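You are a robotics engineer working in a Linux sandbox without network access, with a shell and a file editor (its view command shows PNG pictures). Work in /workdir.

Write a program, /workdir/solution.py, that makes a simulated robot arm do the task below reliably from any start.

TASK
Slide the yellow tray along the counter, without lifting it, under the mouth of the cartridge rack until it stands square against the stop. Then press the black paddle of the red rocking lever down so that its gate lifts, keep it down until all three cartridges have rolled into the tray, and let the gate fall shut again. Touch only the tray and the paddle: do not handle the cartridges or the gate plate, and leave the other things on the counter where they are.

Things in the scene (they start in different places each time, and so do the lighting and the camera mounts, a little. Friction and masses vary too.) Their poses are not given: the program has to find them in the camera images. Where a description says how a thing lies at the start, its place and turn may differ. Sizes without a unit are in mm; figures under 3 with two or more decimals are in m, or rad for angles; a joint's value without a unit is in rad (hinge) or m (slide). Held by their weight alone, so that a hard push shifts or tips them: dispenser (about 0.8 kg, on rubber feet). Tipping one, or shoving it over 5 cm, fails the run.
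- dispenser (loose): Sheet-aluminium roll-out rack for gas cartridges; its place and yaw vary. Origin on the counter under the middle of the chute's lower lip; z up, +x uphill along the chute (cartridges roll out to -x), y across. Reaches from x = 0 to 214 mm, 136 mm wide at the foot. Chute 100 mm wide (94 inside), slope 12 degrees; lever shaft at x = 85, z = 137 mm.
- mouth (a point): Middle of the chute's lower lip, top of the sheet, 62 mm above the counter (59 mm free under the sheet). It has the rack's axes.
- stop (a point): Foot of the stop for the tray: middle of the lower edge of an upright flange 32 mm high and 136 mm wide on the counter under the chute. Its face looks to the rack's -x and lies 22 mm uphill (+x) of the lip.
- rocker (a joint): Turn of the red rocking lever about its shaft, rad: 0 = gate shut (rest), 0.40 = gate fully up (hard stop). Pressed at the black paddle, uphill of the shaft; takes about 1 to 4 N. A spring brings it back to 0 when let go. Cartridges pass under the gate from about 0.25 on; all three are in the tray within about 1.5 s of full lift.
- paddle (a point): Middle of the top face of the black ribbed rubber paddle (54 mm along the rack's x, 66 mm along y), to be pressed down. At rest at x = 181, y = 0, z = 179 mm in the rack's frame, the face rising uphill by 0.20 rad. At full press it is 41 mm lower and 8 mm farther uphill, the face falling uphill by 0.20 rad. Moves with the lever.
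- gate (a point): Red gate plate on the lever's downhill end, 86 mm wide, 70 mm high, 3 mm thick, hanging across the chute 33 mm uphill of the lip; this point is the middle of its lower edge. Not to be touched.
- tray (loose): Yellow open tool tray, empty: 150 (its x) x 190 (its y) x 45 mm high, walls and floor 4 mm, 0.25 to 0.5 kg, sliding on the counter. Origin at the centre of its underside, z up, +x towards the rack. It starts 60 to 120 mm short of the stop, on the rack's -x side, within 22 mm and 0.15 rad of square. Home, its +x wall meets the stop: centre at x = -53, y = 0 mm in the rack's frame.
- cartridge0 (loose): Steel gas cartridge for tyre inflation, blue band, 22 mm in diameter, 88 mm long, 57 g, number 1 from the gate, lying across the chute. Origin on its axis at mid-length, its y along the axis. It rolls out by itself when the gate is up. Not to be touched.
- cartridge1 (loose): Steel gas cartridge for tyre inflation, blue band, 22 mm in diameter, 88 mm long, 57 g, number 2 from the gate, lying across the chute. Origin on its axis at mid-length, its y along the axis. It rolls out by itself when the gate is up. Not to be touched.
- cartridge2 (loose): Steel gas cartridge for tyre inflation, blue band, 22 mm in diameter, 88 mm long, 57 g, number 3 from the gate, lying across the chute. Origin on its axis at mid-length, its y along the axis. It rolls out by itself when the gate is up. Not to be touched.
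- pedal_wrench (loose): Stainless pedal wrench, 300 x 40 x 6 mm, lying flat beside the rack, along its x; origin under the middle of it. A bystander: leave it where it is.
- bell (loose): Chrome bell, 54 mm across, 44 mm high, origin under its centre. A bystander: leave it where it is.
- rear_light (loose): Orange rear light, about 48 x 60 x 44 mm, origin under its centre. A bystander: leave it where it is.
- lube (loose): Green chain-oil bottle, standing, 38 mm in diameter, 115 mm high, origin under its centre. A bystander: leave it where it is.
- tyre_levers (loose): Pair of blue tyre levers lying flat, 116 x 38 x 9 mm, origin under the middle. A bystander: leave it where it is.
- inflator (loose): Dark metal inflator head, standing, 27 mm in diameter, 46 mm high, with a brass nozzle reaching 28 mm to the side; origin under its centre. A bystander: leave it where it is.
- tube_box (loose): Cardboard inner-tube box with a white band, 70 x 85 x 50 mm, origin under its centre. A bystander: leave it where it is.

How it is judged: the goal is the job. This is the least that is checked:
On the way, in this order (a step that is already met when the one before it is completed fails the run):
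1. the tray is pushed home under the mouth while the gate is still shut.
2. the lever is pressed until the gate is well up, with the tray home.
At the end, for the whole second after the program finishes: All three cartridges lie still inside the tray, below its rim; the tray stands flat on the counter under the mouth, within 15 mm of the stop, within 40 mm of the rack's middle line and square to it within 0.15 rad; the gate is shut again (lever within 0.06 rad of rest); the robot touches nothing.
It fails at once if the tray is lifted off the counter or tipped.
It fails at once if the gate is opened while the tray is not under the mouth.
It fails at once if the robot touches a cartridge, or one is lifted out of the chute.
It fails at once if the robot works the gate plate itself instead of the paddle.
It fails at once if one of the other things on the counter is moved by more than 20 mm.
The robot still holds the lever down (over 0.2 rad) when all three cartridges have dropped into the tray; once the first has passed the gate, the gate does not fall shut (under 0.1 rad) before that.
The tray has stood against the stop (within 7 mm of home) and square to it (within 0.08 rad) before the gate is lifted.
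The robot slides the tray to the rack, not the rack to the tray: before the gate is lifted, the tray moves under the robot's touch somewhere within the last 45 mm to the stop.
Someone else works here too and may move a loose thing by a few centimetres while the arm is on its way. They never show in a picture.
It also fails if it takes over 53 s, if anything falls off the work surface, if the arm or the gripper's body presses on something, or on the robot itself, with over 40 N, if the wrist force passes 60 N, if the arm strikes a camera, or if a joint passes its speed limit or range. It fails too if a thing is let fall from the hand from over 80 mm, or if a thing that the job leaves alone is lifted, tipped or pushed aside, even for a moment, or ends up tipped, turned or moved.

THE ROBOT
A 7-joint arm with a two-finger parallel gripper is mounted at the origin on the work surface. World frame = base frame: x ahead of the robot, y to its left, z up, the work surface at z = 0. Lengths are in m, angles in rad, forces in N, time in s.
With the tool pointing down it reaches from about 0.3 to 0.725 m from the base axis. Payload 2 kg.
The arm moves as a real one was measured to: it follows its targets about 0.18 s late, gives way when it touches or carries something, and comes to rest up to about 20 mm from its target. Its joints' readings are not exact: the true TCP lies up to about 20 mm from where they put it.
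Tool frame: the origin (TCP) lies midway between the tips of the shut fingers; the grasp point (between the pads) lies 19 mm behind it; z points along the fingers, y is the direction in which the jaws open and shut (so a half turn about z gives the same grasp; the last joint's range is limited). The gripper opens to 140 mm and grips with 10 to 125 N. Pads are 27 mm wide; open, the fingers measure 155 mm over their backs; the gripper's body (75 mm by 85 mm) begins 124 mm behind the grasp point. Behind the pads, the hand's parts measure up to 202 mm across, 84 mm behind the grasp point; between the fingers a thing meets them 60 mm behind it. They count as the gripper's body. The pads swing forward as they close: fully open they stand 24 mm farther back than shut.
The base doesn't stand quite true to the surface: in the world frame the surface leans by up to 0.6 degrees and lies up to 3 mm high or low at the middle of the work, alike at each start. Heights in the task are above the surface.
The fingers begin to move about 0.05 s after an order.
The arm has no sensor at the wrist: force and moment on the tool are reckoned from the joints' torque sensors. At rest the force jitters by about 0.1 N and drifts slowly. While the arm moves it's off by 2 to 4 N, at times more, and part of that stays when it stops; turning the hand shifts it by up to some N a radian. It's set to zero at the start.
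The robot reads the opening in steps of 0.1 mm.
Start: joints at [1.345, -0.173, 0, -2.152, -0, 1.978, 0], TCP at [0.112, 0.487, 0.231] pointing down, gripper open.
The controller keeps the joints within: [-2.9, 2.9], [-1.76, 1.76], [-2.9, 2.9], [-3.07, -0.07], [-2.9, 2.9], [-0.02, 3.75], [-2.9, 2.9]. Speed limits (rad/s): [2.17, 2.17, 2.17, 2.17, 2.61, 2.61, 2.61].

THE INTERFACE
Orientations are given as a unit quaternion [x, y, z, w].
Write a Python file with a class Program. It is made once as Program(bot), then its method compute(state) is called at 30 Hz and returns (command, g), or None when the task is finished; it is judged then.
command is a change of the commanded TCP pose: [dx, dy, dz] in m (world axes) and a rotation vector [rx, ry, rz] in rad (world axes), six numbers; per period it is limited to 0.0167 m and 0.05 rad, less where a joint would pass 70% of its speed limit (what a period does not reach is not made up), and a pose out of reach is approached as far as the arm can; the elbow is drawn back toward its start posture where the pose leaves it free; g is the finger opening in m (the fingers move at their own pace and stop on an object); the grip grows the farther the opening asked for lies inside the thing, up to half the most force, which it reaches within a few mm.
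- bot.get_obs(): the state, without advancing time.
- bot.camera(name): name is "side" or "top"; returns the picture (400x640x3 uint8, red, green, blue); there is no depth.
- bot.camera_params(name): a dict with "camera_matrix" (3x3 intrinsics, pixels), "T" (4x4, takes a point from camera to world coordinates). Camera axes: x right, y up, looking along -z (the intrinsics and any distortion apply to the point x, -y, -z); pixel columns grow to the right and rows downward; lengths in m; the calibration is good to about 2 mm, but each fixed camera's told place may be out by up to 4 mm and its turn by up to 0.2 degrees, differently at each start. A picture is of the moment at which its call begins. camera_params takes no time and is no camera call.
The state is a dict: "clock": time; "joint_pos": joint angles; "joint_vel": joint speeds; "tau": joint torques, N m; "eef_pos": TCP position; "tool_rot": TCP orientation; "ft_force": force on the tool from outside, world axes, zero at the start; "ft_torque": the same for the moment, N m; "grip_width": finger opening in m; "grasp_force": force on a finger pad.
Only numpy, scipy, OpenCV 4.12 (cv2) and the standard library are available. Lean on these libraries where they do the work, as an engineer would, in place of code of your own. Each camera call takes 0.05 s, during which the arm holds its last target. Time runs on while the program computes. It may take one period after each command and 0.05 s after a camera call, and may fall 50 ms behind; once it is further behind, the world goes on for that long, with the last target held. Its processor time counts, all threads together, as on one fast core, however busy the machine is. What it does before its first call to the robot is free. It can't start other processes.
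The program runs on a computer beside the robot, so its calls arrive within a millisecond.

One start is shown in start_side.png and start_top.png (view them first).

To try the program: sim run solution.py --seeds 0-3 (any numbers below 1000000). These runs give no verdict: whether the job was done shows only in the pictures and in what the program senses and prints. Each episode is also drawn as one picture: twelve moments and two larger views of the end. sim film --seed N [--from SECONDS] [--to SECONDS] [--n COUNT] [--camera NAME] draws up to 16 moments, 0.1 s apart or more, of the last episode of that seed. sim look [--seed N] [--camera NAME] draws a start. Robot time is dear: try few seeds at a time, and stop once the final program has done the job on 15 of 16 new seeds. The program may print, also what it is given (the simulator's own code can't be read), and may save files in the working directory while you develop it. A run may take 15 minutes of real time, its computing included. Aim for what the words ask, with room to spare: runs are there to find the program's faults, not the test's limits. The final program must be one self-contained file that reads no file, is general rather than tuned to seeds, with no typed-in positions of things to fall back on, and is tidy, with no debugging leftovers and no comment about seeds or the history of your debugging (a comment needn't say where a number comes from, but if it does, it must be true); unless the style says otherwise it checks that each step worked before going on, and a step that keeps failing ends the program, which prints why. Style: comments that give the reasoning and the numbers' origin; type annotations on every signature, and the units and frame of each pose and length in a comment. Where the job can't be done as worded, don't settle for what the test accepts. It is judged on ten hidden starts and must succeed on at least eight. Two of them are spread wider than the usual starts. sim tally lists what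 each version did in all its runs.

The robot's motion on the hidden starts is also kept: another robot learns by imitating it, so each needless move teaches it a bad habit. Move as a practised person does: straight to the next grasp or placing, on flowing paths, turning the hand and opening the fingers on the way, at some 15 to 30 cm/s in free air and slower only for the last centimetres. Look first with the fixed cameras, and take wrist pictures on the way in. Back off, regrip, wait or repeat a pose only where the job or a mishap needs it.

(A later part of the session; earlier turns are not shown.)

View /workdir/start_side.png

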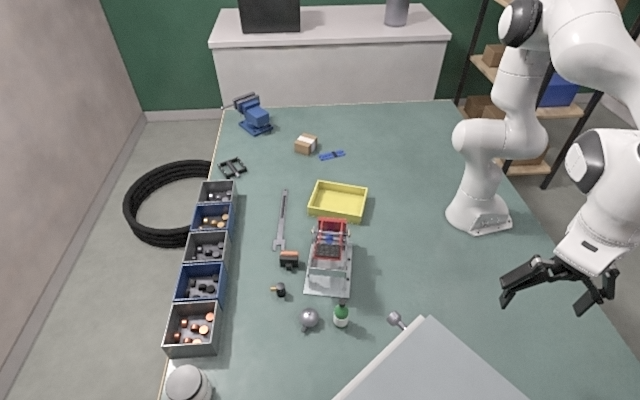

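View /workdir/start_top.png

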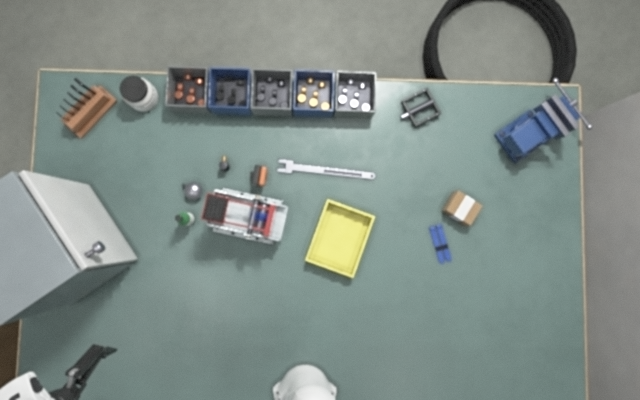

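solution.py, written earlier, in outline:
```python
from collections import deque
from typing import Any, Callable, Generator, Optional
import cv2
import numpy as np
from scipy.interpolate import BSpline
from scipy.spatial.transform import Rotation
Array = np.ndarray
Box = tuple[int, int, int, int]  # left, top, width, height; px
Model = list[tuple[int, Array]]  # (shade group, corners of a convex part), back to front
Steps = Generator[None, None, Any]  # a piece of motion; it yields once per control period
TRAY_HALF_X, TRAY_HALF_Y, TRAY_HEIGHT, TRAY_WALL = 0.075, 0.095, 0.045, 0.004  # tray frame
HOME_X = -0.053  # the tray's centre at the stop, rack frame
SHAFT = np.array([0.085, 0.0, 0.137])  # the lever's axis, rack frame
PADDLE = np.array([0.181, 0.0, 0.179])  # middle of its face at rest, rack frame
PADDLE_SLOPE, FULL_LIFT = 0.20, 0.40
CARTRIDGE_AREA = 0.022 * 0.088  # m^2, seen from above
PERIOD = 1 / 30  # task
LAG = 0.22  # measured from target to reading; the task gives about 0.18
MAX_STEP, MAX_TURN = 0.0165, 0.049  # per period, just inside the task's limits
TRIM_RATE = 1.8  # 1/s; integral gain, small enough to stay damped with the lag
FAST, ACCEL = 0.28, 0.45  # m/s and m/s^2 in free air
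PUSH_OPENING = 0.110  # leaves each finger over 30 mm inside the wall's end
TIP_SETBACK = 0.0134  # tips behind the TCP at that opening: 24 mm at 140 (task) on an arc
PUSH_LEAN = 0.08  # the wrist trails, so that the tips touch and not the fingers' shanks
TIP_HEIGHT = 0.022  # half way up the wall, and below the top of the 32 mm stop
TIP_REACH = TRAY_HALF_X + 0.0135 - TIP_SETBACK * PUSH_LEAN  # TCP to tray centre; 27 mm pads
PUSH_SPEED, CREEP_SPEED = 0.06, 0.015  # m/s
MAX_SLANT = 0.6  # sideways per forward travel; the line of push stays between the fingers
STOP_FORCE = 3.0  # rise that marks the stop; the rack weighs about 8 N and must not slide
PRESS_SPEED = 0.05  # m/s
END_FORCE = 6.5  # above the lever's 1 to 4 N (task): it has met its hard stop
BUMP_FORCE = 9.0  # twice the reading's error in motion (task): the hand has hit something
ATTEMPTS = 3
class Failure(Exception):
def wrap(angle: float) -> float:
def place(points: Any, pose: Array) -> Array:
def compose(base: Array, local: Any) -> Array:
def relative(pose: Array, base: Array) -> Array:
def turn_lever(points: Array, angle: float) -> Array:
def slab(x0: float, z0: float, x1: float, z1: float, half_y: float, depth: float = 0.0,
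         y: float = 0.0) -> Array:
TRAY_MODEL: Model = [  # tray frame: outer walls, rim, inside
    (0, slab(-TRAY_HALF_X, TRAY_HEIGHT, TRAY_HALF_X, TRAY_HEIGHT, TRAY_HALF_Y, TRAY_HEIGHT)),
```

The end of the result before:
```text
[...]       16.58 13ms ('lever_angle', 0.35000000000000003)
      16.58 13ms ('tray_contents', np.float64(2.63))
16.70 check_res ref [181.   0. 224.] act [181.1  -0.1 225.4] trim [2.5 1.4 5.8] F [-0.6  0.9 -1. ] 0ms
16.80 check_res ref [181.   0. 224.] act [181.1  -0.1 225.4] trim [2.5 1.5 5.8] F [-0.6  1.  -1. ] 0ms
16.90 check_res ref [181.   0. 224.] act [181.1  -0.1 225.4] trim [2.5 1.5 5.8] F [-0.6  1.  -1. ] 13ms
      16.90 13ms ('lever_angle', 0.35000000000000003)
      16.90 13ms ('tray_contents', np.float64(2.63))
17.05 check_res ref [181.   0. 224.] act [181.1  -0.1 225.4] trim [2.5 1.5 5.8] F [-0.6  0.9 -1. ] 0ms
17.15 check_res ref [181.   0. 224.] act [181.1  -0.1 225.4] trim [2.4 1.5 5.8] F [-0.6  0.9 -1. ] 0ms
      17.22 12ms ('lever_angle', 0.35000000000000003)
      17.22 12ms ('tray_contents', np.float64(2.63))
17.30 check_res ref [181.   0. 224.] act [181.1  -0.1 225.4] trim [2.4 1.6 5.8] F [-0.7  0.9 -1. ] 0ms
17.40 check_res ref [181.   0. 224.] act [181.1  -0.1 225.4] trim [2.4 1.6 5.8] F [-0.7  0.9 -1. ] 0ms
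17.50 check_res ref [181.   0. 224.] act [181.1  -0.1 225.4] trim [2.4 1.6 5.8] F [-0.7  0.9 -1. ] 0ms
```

View /workdir/pics/film_17_0.png

```bash
cd /workdir; cat > pv.py <<'E'
import pickle,sys,numpy as np,cv2
from solution import *
rows=[]
for f in sys.argv[2:]:
    d=pickle.load(open(f,'rb'));c=Camera(d['par']['top']);r=d['log'][0]['rack'];u=c.project(place([0,0,.05],r)).astype(int)
    T=[p for p in d['pics'] if p[0]=='top'];row=[]
    for i in eval(sys.argv[1]):
        _,st,im=T[i];z=cv2.resize(im[u[1]-50:u[1]+50,u[0]-60:u[0]+60,::-1],None,fx=3.3,fy=3.3,interpolation=cv2.INTER_CUBIC);cv2.putText(z,'%s %.1f'%(f[-10:-4],st['clock']),(5,15),0,.5,(0,0,255));row.append(z)
    rows.append(np.hstack(row))
cv2.imwrite('z.png',np.vstack(rows))
E
python3 pv.py 0,1,2,6,-1 runs/*
```

View /workdir/z.png

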